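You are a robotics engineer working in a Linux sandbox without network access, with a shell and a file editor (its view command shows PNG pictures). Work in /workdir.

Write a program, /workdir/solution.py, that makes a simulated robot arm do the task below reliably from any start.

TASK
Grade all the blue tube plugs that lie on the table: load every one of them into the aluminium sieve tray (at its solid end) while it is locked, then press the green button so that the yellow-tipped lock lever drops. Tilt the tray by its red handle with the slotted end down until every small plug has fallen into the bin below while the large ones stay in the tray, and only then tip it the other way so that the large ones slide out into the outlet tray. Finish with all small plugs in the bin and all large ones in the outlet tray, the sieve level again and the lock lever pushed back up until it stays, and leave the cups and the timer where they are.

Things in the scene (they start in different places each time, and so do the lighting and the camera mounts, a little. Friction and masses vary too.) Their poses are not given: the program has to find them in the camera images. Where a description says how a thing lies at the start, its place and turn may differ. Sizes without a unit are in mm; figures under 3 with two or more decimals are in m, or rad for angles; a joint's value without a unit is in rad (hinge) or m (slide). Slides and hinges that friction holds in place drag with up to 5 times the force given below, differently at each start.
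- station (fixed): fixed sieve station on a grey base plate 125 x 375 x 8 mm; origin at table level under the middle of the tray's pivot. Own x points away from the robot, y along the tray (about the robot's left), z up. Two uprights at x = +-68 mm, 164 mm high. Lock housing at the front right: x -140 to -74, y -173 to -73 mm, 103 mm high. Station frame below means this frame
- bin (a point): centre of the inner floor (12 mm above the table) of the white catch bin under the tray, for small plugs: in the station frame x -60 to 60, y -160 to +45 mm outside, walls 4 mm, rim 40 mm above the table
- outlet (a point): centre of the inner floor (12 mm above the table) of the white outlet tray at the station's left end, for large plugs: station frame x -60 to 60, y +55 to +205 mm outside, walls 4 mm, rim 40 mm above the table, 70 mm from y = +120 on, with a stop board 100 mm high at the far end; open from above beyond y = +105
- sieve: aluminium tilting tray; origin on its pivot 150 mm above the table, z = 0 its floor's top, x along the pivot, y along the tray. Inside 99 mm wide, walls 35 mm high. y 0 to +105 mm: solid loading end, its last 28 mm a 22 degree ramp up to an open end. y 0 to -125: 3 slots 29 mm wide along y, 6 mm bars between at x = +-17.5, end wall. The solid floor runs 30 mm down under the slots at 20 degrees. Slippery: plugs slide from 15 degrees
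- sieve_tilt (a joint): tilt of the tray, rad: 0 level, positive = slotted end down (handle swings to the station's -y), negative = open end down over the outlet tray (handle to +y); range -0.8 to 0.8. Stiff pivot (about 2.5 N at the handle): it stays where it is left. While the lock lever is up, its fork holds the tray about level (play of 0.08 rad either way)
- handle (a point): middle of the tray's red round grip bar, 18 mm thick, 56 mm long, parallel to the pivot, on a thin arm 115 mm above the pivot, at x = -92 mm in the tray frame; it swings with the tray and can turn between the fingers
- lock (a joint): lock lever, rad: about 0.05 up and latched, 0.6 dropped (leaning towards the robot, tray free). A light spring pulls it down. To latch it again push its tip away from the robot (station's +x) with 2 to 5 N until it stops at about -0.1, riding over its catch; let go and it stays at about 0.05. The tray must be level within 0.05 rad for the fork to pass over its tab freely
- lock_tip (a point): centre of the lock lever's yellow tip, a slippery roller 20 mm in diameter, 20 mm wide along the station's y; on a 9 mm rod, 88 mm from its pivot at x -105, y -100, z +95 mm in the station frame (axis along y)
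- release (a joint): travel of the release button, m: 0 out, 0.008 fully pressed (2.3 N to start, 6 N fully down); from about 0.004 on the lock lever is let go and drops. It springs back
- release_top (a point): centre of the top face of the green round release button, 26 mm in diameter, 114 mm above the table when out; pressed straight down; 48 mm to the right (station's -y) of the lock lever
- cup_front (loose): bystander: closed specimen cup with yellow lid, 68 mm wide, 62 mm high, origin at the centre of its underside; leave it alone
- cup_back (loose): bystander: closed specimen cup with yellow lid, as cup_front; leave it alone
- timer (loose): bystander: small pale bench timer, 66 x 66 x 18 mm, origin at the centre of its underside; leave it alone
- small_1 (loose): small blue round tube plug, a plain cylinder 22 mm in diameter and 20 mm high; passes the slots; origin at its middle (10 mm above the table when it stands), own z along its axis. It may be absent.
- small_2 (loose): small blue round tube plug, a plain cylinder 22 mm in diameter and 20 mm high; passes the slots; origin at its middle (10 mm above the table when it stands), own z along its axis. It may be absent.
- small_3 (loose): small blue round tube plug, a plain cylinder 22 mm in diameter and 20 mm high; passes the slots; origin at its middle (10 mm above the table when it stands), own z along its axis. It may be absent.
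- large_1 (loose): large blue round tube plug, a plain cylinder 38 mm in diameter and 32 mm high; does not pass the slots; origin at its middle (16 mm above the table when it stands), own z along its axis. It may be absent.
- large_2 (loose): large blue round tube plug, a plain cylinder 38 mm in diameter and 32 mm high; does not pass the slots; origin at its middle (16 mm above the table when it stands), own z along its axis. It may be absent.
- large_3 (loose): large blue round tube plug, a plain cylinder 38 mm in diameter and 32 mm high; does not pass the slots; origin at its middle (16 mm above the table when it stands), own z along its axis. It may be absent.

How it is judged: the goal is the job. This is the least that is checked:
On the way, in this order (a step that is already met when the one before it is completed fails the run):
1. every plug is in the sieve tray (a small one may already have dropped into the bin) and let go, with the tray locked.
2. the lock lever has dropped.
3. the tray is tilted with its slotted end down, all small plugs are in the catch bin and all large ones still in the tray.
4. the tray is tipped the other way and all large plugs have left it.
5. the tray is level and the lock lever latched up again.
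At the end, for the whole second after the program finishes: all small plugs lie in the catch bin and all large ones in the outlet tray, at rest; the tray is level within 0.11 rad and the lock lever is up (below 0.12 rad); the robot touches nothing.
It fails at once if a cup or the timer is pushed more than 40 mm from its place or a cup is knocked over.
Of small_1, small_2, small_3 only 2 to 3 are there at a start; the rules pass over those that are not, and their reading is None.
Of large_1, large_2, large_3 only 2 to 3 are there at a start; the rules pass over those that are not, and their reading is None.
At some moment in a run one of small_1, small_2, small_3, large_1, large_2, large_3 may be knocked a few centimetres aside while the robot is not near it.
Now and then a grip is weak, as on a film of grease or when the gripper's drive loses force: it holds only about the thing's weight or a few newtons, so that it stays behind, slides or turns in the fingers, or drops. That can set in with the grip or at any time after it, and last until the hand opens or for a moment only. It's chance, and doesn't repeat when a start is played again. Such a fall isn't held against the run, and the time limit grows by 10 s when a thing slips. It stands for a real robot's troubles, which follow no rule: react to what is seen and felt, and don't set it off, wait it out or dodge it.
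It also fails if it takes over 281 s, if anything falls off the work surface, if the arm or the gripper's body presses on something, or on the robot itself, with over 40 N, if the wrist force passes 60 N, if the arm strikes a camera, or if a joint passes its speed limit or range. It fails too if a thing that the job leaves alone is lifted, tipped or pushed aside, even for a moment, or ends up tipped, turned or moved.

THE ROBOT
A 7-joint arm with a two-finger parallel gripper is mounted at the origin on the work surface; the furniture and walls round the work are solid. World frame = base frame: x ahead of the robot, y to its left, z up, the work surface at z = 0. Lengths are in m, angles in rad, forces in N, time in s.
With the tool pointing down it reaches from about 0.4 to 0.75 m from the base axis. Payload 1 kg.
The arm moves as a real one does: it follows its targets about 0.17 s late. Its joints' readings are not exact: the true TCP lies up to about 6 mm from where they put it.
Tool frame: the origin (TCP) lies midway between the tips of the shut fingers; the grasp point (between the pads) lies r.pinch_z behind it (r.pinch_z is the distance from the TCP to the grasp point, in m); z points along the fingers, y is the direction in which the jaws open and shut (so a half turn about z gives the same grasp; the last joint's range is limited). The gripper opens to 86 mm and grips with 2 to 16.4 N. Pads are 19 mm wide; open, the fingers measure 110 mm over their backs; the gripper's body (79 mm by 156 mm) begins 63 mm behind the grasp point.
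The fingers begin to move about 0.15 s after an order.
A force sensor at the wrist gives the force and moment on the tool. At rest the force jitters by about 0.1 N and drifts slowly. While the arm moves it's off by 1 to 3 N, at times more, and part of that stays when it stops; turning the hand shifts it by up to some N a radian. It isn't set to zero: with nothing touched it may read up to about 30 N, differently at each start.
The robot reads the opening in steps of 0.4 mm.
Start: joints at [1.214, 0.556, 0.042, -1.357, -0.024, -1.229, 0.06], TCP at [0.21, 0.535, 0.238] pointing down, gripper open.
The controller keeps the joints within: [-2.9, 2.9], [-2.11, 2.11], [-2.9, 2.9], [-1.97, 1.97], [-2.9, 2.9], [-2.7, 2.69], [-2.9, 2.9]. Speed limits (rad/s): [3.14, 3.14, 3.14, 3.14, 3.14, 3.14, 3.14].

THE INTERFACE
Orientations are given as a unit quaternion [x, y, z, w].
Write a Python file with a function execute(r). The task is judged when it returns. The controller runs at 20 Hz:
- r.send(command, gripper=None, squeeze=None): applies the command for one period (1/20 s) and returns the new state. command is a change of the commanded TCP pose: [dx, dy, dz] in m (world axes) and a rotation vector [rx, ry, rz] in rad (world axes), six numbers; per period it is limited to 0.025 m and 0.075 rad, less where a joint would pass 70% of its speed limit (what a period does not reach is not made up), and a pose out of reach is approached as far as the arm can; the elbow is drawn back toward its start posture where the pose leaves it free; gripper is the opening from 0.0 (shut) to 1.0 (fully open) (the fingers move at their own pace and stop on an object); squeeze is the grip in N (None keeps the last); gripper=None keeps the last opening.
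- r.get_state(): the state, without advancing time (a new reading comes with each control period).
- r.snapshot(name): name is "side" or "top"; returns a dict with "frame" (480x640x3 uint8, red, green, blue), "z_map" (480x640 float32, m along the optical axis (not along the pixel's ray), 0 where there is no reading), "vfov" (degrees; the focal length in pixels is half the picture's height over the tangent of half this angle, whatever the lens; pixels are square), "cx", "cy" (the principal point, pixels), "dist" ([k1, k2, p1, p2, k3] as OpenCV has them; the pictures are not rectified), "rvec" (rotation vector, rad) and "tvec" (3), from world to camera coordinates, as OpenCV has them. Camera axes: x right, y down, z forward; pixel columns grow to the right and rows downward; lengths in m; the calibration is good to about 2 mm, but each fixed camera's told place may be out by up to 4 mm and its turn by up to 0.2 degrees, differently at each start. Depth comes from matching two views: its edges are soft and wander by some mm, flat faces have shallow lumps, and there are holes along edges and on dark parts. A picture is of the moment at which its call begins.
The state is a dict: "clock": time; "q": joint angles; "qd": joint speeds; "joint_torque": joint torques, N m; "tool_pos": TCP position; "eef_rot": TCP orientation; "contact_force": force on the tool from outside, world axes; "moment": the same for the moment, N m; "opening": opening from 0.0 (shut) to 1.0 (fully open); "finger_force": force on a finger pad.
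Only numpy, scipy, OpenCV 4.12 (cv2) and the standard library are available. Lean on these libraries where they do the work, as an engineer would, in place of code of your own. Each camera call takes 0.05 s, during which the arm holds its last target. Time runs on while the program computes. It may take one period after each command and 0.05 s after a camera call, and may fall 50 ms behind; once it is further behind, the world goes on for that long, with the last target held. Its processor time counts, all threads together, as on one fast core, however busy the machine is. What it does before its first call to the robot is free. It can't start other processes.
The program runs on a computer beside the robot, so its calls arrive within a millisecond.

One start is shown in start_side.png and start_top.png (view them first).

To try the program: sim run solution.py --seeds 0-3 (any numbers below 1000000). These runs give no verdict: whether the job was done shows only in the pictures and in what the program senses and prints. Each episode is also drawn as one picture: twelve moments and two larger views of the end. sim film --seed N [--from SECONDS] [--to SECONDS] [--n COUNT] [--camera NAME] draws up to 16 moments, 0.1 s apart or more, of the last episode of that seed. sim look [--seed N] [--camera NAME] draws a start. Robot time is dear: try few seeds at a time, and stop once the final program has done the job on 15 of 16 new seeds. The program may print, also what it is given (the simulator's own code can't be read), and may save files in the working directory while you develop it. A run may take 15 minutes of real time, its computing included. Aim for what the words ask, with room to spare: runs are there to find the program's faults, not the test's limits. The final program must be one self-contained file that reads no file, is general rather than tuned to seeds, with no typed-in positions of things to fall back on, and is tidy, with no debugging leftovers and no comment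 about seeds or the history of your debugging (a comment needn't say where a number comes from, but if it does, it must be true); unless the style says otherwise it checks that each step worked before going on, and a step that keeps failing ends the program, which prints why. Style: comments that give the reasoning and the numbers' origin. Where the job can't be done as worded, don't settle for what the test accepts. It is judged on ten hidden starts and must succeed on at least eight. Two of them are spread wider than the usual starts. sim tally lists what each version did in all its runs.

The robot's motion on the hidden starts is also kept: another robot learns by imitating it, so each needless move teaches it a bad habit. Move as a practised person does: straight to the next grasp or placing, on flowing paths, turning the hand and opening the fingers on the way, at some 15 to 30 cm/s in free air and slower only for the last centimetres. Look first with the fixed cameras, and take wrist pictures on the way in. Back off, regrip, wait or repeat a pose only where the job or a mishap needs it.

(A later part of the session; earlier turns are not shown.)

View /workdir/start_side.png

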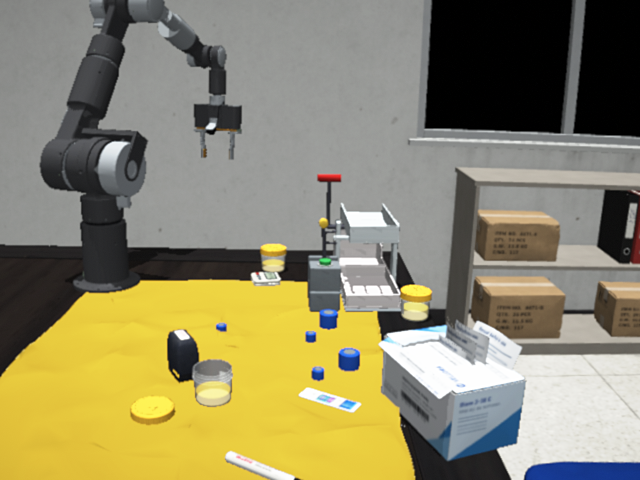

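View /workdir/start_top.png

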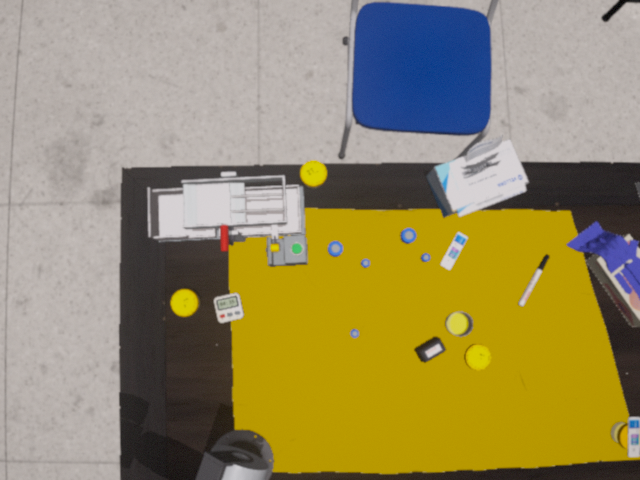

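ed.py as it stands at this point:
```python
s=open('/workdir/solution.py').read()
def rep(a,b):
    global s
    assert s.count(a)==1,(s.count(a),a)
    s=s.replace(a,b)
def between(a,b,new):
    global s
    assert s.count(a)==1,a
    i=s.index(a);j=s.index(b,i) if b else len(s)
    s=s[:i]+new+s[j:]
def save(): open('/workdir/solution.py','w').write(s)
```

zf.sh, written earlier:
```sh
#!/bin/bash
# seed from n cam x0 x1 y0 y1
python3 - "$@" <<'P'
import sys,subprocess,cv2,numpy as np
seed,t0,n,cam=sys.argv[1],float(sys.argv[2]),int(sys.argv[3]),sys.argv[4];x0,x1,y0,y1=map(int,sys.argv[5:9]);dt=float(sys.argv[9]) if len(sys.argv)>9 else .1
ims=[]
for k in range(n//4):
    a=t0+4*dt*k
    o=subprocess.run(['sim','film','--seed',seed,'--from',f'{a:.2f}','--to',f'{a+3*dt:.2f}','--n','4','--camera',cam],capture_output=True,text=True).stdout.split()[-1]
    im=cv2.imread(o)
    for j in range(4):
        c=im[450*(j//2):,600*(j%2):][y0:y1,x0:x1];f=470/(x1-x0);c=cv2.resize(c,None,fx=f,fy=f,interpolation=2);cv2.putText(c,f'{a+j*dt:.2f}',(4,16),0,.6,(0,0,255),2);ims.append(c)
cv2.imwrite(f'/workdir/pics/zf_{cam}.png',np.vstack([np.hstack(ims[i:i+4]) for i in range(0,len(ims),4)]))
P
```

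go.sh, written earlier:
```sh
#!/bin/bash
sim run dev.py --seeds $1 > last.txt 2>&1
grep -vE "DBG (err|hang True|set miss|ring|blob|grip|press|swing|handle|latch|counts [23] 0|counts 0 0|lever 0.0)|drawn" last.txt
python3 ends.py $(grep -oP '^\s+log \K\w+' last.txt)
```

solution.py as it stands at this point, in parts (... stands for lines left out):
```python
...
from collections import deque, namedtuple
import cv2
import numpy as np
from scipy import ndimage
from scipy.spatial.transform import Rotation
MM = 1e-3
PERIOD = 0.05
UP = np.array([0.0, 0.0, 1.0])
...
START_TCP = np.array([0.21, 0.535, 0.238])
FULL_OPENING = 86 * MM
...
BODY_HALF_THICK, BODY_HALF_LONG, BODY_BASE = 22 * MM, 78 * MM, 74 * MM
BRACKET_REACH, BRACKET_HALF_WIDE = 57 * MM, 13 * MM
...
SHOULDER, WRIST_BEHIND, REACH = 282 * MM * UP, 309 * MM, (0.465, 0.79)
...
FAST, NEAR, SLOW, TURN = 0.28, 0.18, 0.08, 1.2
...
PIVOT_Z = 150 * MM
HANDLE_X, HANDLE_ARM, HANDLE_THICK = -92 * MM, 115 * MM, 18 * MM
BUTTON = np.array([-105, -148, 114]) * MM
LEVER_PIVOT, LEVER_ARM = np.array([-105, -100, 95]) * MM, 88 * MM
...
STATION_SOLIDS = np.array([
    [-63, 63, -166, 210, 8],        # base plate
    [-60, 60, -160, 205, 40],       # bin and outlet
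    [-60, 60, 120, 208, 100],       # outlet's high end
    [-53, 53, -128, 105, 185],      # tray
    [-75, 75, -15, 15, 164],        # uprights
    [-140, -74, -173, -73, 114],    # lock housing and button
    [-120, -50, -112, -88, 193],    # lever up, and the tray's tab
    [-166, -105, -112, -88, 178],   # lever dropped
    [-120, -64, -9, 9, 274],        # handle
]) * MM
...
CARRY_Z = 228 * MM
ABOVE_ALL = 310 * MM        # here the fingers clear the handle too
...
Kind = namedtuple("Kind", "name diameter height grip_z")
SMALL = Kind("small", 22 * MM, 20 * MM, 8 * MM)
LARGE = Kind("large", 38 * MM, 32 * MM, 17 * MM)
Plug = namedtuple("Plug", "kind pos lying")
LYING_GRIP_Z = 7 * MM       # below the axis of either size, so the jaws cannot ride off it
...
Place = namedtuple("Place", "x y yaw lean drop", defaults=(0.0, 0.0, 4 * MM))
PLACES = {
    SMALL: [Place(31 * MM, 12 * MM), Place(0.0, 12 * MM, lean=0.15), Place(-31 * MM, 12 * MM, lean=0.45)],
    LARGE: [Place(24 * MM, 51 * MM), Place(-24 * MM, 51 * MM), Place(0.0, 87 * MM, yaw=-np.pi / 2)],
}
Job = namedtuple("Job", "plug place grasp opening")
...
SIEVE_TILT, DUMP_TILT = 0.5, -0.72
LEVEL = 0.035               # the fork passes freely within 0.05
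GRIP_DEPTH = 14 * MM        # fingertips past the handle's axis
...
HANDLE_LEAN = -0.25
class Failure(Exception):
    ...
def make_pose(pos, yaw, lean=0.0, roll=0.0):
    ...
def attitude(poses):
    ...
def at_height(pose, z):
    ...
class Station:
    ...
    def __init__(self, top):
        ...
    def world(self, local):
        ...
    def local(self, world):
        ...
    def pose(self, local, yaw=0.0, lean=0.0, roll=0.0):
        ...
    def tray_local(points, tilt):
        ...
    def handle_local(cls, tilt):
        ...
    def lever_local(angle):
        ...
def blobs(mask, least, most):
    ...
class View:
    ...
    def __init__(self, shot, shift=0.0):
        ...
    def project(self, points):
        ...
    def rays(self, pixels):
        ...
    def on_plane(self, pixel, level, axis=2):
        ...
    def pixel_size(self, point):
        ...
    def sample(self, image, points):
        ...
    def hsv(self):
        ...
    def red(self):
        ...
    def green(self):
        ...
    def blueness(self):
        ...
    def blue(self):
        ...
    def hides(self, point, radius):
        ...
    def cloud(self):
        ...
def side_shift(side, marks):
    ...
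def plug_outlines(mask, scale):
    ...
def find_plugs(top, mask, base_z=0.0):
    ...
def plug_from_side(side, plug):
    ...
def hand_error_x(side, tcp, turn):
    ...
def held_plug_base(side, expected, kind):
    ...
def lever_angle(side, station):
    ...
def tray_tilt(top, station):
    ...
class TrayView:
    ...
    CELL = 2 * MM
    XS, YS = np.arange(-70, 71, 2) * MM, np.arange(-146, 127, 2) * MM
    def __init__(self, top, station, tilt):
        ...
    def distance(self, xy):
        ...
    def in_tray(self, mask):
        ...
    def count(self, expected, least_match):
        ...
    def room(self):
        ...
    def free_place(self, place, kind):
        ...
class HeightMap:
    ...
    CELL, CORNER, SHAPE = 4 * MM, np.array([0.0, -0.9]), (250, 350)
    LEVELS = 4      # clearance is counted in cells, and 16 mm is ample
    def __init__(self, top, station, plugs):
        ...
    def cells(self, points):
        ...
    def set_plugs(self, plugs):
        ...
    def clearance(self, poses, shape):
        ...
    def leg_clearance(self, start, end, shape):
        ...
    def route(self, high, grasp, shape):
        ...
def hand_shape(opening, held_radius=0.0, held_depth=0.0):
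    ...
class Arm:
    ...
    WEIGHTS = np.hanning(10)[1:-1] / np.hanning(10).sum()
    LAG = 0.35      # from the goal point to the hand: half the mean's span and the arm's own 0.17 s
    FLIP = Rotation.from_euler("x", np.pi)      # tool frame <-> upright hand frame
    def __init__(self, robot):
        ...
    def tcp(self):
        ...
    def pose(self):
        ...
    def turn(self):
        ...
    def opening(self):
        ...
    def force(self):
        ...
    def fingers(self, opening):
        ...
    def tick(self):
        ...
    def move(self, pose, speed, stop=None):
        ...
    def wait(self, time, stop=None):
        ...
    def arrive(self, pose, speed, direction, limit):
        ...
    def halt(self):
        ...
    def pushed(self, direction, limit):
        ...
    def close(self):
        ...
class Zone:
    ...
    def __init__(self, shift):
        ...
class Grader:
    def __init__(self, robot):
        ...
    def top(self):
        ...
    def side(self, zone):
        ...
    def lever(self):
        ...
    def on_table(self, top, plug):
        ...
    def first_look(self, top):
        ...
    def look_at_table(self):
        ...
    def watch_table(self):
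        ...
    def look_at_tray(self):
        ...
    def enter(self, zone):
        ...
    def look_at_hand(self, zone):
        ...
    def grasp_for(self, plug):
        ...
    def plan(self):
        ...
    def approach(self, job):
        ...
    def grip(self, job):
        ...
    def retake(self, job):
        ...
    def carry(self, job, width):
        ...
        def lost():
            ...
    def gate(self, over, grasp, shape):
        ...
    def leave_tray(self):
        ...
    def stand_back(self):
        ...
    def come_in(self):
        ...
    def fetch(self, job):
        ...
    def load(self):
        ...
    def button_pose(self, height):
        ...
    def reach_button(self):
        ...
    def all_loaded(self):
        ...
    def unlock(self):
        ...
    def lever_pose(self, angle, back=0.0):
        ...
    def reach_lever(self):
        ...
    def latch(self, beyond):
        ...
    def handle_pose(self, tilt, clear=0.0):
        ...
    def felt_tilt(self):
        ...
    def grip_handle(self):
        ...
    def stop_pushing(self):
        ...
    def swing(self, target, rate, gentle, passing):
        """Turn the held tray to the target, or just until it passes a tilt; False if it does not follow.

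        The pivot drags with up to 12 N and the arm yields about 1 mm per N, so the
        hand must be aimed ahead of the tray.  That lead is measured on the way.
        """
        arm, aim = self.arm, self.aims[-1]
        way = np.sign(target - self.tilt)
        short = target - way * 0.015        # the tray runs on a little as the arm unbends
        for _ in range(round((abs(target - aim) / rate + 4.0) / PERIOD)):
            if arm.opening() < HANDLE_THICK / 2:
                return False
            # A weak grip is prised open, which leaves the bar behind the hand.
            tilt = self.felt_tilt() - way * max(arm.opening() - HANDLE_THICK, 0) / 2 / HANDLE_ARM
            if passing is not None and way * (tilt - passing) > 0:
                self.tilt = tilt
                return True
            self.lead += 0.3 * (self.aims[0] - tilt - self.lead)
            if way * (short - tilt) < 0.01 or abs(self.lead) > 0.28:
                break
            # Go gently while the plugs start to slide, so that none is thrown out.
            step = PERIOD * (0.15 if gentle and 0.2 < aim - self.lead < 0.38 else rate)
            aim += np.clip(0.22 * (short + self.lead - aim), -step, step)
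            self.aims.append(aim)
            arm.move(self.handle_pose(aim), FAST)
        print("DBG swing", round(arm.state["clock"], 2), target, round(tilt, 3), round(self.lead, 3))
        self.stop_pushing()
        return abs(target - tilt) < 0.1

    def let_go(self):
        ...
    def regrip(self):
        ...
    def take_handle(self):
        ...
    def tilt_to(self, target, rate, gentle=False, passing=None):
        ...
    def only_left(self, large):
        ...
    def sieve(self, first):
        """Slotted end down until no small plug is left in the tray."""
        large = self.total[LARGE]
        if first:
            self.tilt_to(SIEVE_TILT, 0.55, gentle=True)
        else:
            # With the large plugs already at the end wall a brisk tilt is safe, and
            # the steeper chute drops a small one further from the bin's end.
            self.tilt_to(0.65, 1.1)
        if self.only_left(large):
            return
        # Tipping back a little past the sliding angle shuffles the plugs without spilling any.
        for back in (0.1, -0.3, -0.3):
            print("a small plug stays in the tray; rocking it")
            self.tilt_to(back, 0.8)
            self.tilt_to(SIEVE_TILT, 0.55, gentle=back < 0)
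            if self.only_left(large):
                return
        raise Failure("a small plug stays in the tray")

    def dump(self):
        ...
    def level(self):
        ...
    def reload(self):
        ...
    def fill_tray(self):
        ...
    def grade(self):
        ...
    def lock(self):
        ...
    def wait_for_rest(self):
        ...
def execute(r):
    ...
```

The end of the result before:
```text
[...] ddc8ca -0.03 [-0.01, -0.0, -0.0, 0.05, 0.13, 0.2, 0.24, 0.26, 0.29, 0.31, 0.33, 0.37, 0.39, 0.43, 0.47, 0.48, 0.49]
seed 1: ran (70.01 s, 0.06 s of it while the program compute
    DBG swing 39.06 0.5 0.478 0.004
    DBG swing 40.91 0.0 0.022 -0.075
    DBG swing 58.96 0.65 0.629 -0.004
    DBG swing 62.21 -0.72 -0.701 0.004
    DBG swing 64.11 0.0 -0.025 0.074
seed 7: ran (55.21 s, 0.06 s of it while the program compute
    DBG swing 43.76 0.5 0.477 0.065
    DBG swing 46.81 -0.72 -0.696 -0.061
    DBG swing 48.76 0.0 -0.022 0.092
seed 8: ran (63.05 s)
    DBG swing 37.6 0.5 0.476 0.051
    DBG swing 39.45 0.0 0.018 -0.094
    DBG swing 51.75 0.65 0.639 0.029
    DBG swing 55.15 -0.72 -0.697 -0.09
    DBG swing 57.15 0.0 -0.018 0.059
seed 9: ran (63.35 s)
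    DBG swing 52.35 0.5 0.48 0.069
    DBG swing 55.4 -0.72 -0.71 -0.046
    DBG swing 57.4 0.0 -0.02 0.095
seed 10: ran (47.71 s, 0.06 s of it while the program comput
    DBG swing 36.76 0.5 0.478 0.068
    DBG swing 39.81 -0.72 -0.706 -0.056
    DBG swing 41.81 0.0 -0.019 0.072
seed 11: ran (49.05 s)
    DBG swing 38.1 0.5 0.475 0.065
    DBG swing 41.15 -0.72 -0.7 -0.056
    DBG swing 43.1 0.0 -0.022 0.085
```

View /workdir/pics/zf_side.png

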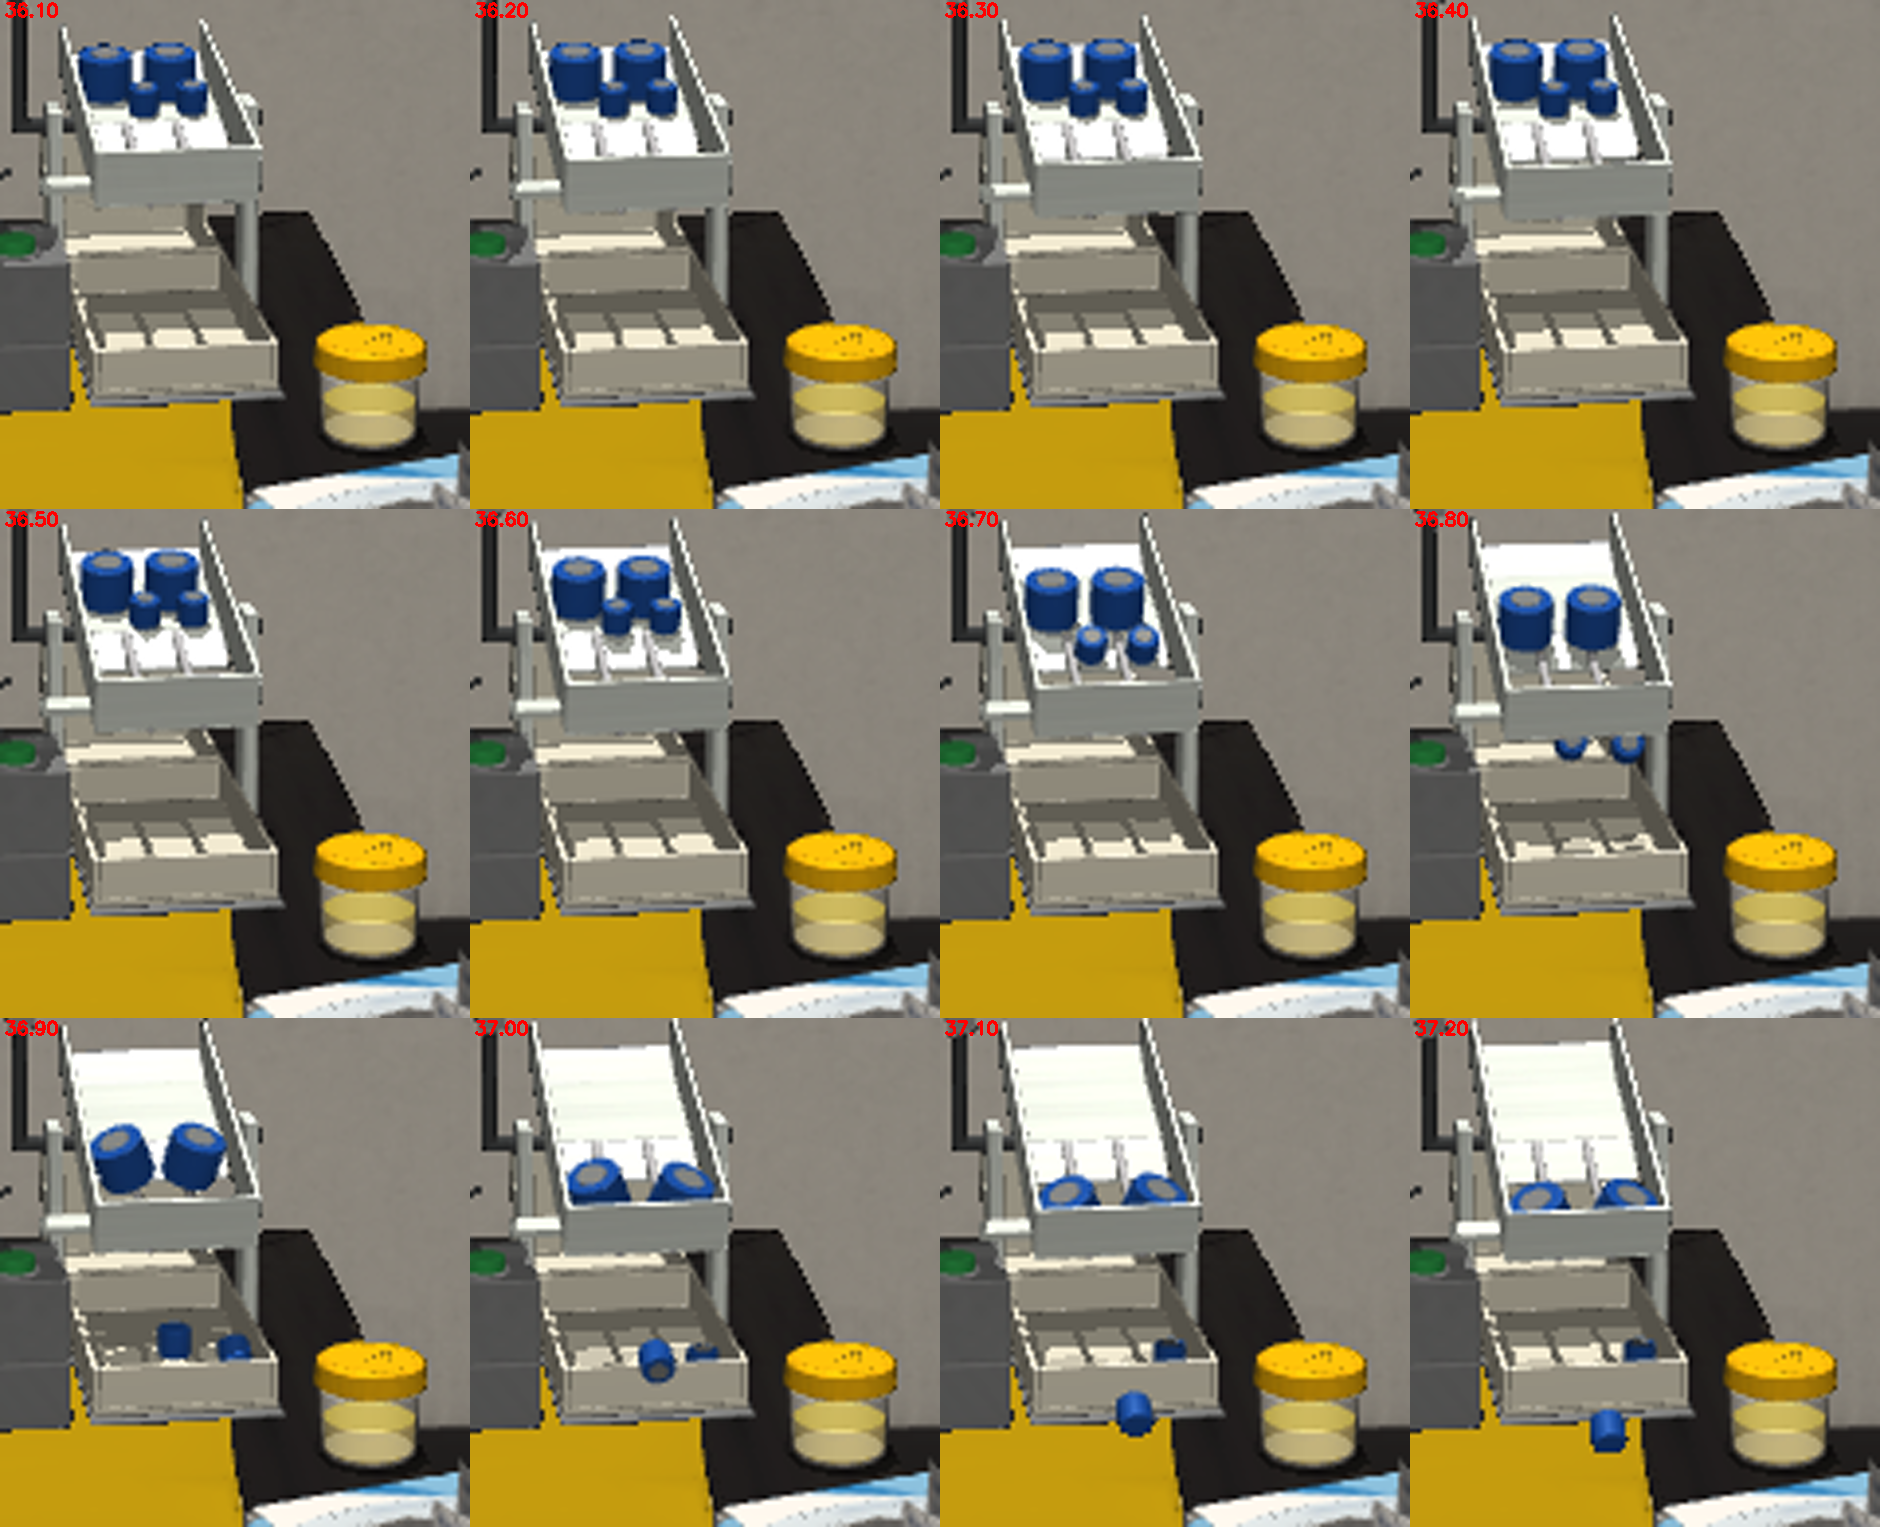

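```bash
cd /workdir; python3 - <<'E'
from ed import *
rep("short = target - way * 0.015 ","short = target - way * 0.008 ")
rep("        if first:\n","        if first and False:\n")
rep("self.tilt_to(0.65, 1.1)","self.tilt_to(0.6, 1.1)")
save()
E
./go.sh 1,8,12-17
```

View /workdir/pics/ends.png

```text
seed 1: ran (51.75 s)
  peaks (forces smoothed over 0.04 s; joint_speed as a share of its limit): {'wrist_N': 22.38, 'joint_speed': 0.39}
  printed:
    found 2 small and 2 large plugs
    DBG hang False [-0. -0. -8.] True
    the small plug has slipped from the fingers DBG 12.95 [-0.152 -0.444  0.035]
    DBG retake [-3.8 11.6]
    DBG hang False [ -0.  -0. -17.] True
    DBG loaded 2 2 0.0025000000000007794
    DBG level 0.0025000000000007794
    DBG rest [np.int64(0), np.int64(0)]
    done
    log 877fd5
seed 8: ran (47.7 s)
  peaks (forces smoothed over 0.04 s; joint_speed as a share of its limit): {'wrist_N': 24.79, 'joint_speed': 0.42}
  printed:
    found 2 small and 2 large plugs
    DBG loaded 2 2 7.771561172376096e-16
    DBG level 0.005000000000000782
    DBG rest [np.int64(1), np.int64(0)]
    done
    log 6bc64c
seed 12: ran (63.7 s, 0.05 s of it while the program computed)
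  peaks (forces smoothed over 0.04 s; joint_speed as a share of its limit): {'wrist_N': 24.08, 'joint_speed': 0.52}
  printed:
    found 3 small and 3 large plugs
    the small plug has slipped from the fingers DBG 12.6 [-0.119 -0.364  0.028]
    DBG retake [-6.   7.6]
    DBG hang False [ -0.  -0. -17.] True
    DBG loaded 3 3 7.771561172376096e-16
    DBG level 0.0025000000000007794
    DBG rest [np.int64(0), np.int64(0)]
    done
    log 6c6ef5
seed 13: ran (53.57 s, 0.07 s of it while the program computed)
  peaks (forces smoothed over 0.04 s; joint_speed as a share of its limit): {'wrist_N': 24.38, 'joint_speed': 0.45}
  printed:
    found 3 small and 2 large plugs
    DBG hang False [ -0.  -0. -17.] True
    DBG loaded 2 3 -0.002499999999999225
    DBG level 0.017500000000000793
    DBG rest [np.int64(3), np.int64(0)]
    done
    log b04947
seed 14: ran (65.8 s)
  peaks (forces smoothed over 0.04 s; joint_speed as a share of its limit): {'wrist_N': 25.6, 'joint_speed': 0.5}
  printed:
    found 2 small and 3 large plugs
    the large plug has slipped from the fingers DBG 33.5 [-0.094 -0.25   0.046]
    DBG retake [-1.9  5.2]
    DBG touched [0.00029503 0.08431121 0.19768312]
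    DBG loaded 3 2 0.005000000000000782
    DBG counts 3 2 0.642
    DBG counts 3 2 0.641
    a plug has bounced out onto the table
    a plug has bounced out onto the table
    stopped: no room to grip the plug at [ 0.689 -0.105]
    log b5ba99
seed 15: ran (53.8 s, 0.05 s of it while the program computed)
  peaks (forces smoothed over 0.04 s; joint_speed as a share of its limit): {'wrist_N': 23.57, 'joint_speed': 0.49}
  printed:
    found 3 small and 2 large plugs
    DBG loaded 2 3 -0.002499999999999225
    DBG level -0.002499999999999225
    DBG rest [np.int64(0), np.int64(0)]
    done
    log b4e23a
seed 16: ran (45.53 s, 0.07 s of it while the program computed)
  peaks (forces smoothed over 0.04 s; joint_speed as a share of its limit): {'wrist_N': 16.26, 'joint_speed': 0.44}
  printed:
    found 2 small and 2 large plugs
    DBG loaded 2 2 -0.009999999999999232
    DBG level -0.0074999999999992295
    DBG rest [np.int64(0), np.int64(0)]
    done
    log 80e7a6
seed 17: ran (55.0 s)
  peaks (forces smoothed over 0.04 s; joint_speed as a share of its limit): {'wrist_N': 24.2, 'joint_speed': 0.41}
  printed:
    found 3 small and 2 large plugs
    DBG hang False [ -0.  -0. -17.] True
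    DBG loaded 2 3 7.771561172376096e-16
    DBG level 0.007500000000000784
    DBG rest [np.int64(0), np.int64(0)]
    done
    log 3c0452
8 run
```

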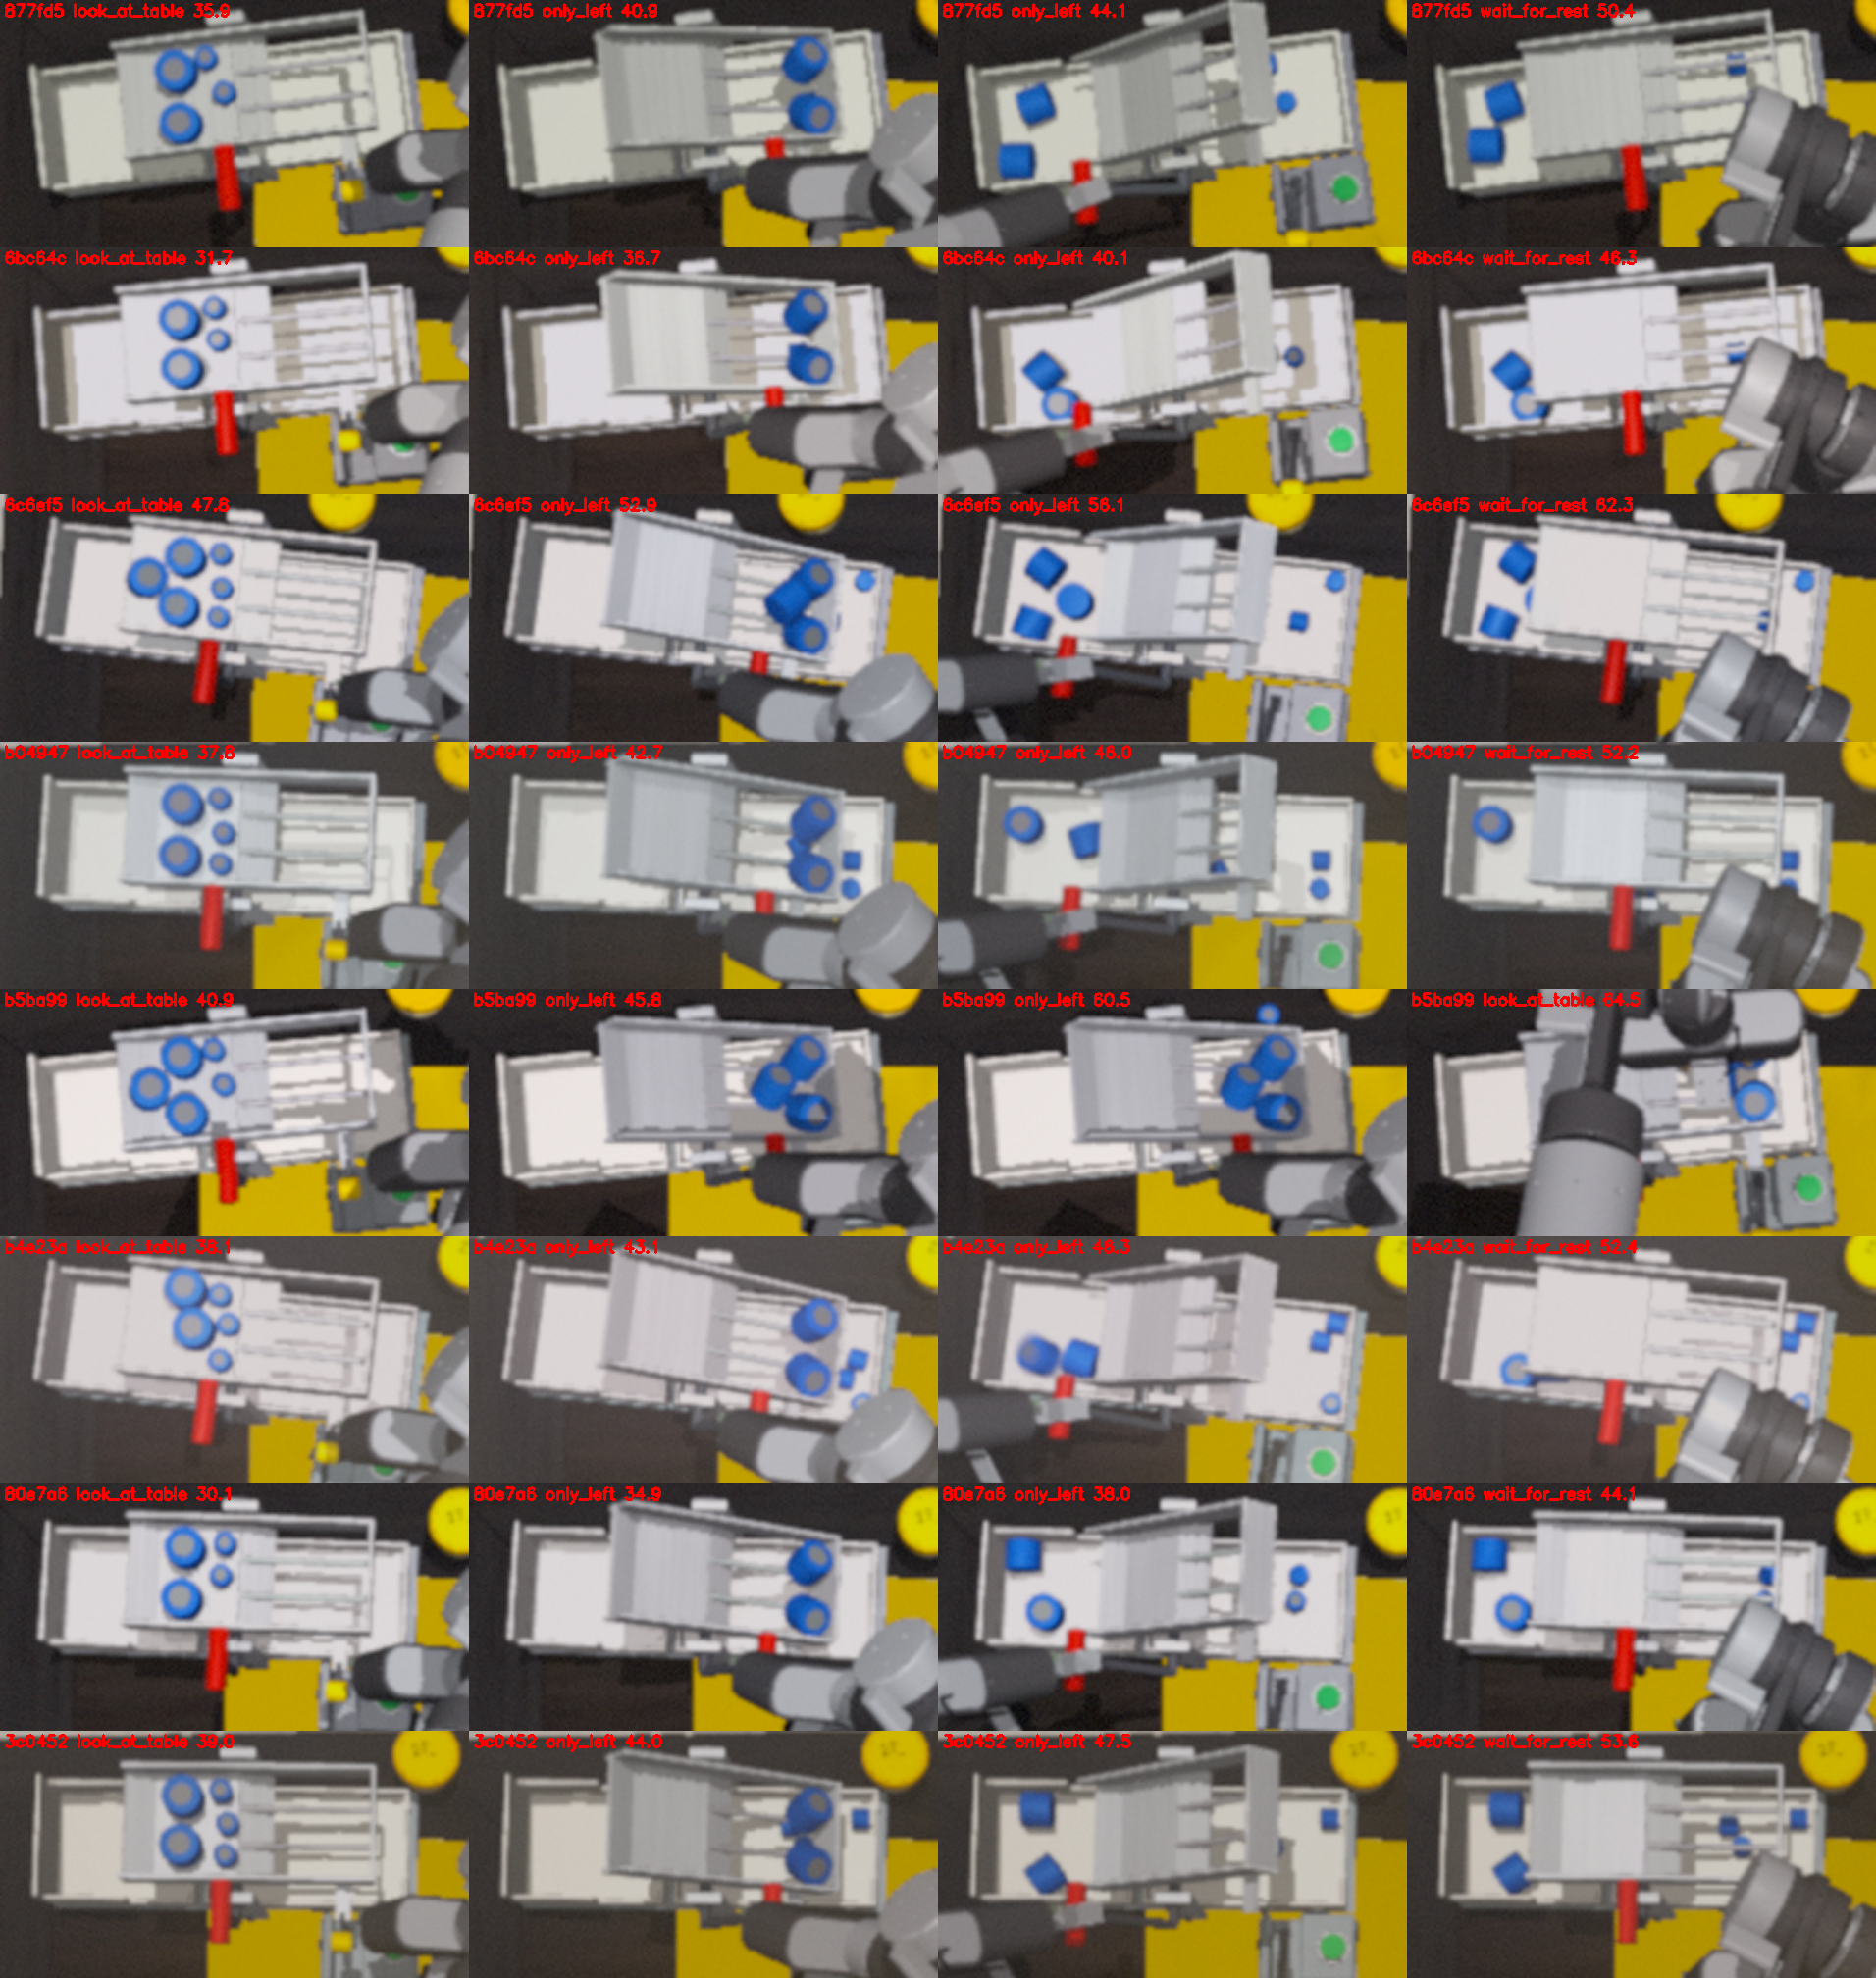

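```bash
cd /workdir; cat > sides.py <<'E'
import sys,cv2,numpy as np,solution as S,ld
ims=[]
for h in sys.argv[1:]:
    log,pics=ld.load(h);st=S.Station(S.View(pics[0][2]))
    n,s,d,f=[p for p in pics if p[0]=='side'][-1];V=S.View(d);u,v=V.project(st.world([-.02,-.1,.09]))[0].round()
    im=cv2.resize(cv2.getRectSubPix(V.rgb[...,::-1].copy(),(157,141),(u,v)),None,fx=3,fy=3,interpolation=2);cv2.putText(im,h,(4,16),0,.55,(0,0,255),2);ims.append(im)
while len(ims)%4: ims.append(ims[0]*0)
cv2.imwrite('pics/sides.png',np.vstack([np.hstack(ims[i:i+4]) for i in range(0,len(ims),4)]))
E
python3 sides.py 6bc64c 6c6ef5 b5ba99 877fd5; awk '/seed 14/,/log/' last.txt | grep -vE "err|ring" | cut -c1-110; ./zf.sh 14 44.9 8 side 290 420 165 305; cp pics/zf_side.png pics/a.png;  ./zf.sh 14 59.5 8 side 290 420 165 305; python3 -c "
import cv2,numpy as np
cv2.imwrite('pics/a.png',np.vstack([cv2.imread('pics/a.png'),cv2.imread('pics/zf_side.png')]))"
```

View /workdir/pics/sides.png

View /workdir/pics/a.png

```text
seed 14: ran (65.8 s)
  peaks (forces smoothed over 0.04 s; joint_speed as a share of its limit): {'wrist_N': 25.6, 'joint_speed': 0
  printed:
    found 2 small and 3 large plugs
    DBG grip 5.5 small False 21.7 [-208. -431.    8.] [-0.48  0.    0.  ]
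    DBG hang True [ 3.6  0.  -4.5] True
    DBG grip 12.7 small False 21.7 [-323. -295.    8.] [ 0.04 -0.01  0.15]
    DBG set miss [-3.3  8.8  5.3] [ 29.4  21.3 160. ]
    DBG hang True [-1.7  0.  -8.3] True
    DBG grip 19.4 large False 37.9 [-134. -317.   17.] [0.04 0.   0.  ]
    DBG set miss [-3.9  6.3  4.9] [ -2.6  10.5 160. ]
    DBG hang True [ -0.1   0.  -17.8] True
    DBG grip 26.2 large False 37.9 [-233. -367.   17.] [0.04 0.   0.  ]
    DBG set miss [-4.   6.9 10.6] [ 21.7  50.1 166. ]
    DBG hang True [ -0.4   0.  -16.2] True
    DBG grip 33.0 large False 37.9 [ -89. -253.   17.] [-0.74  0.    0.  ]
    DBG set miss [-4.2  8.2 10.7] [-26.7  52.5 166. ]
    the large plug has slipped from the fingers DBG 33.5 [-0.094 -0.25   0.046]
    DBG retake [-1.9  5.2]
    DBG grip 35.7 large False 37.9 [ -91. -248.   17.] [-0.74  0.    0.  ]
    DBG hang True [ -0.1   0.  -17.3] True
    DBG touched [0.00029503 0.08431121 0.19768312]
    DBG blob [-0.003  0.01 ] 119 119 [0.162 0.165 0.169]
    DBG blob [0.031 0.016] 87 86 [0.161 0.164 0.168]
    DBG loaded 3 2 0.005000000000000782
    DBG press 41.8 [ 0.0001  0.0052 -0.0031]
    DBG handle 44.3 -0.0010188029776375326
    DBG swing 45.4 0.6 0.601 0.064
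    DBG blob [-0.026 -0.124] 98 96 [0.101 0.104 0.109]
    DBG blob [-0.014 -0.047] 71 56 [0.083 0.106 0.119]
    DBG counts 3 2 0.642
    DBG blob [-0.026 -0.124] 99 98 [0.099 0.103 0.105]
    DBG blob [-0.016 -0.048] 55 54 [0.084 0.098 0.108]
    DBG counts 3 2 0.641
    DBG counts 3 0 0.614
    DBG swing 48.25 0.0 0.017 -0.019
    a plug has bounced out onto the table
    DBG grip 53.0 small True 19.9 [   3. -267.    7.] [0.04 0.   0.  ]
    DBG hang True [ 5.8  0.  -6.5] True
    DBG handle 59.0 -0.009350230039621125
    DBG swing 60.1 0.6 0.594 0.053
    DBG counts 3 0 0.629
    DBG swing 62.15 0.0 0.017 -0.054
    a plug has bounced out onto the table
    stopped: no room to grip the plug at [ 0.689 -0.105]
    log b5ba99
seed 14 drawn, picture: /workdir/pics/film_34_14.png
seed 15 drawn, picture: /workdir/pics/film_34_15.png
seed 16 drawn, picture: /workdir/pics/film_34_16.png
seed 17 drawn, picture: /workdir/pics/film_34_17.png
8 run
```

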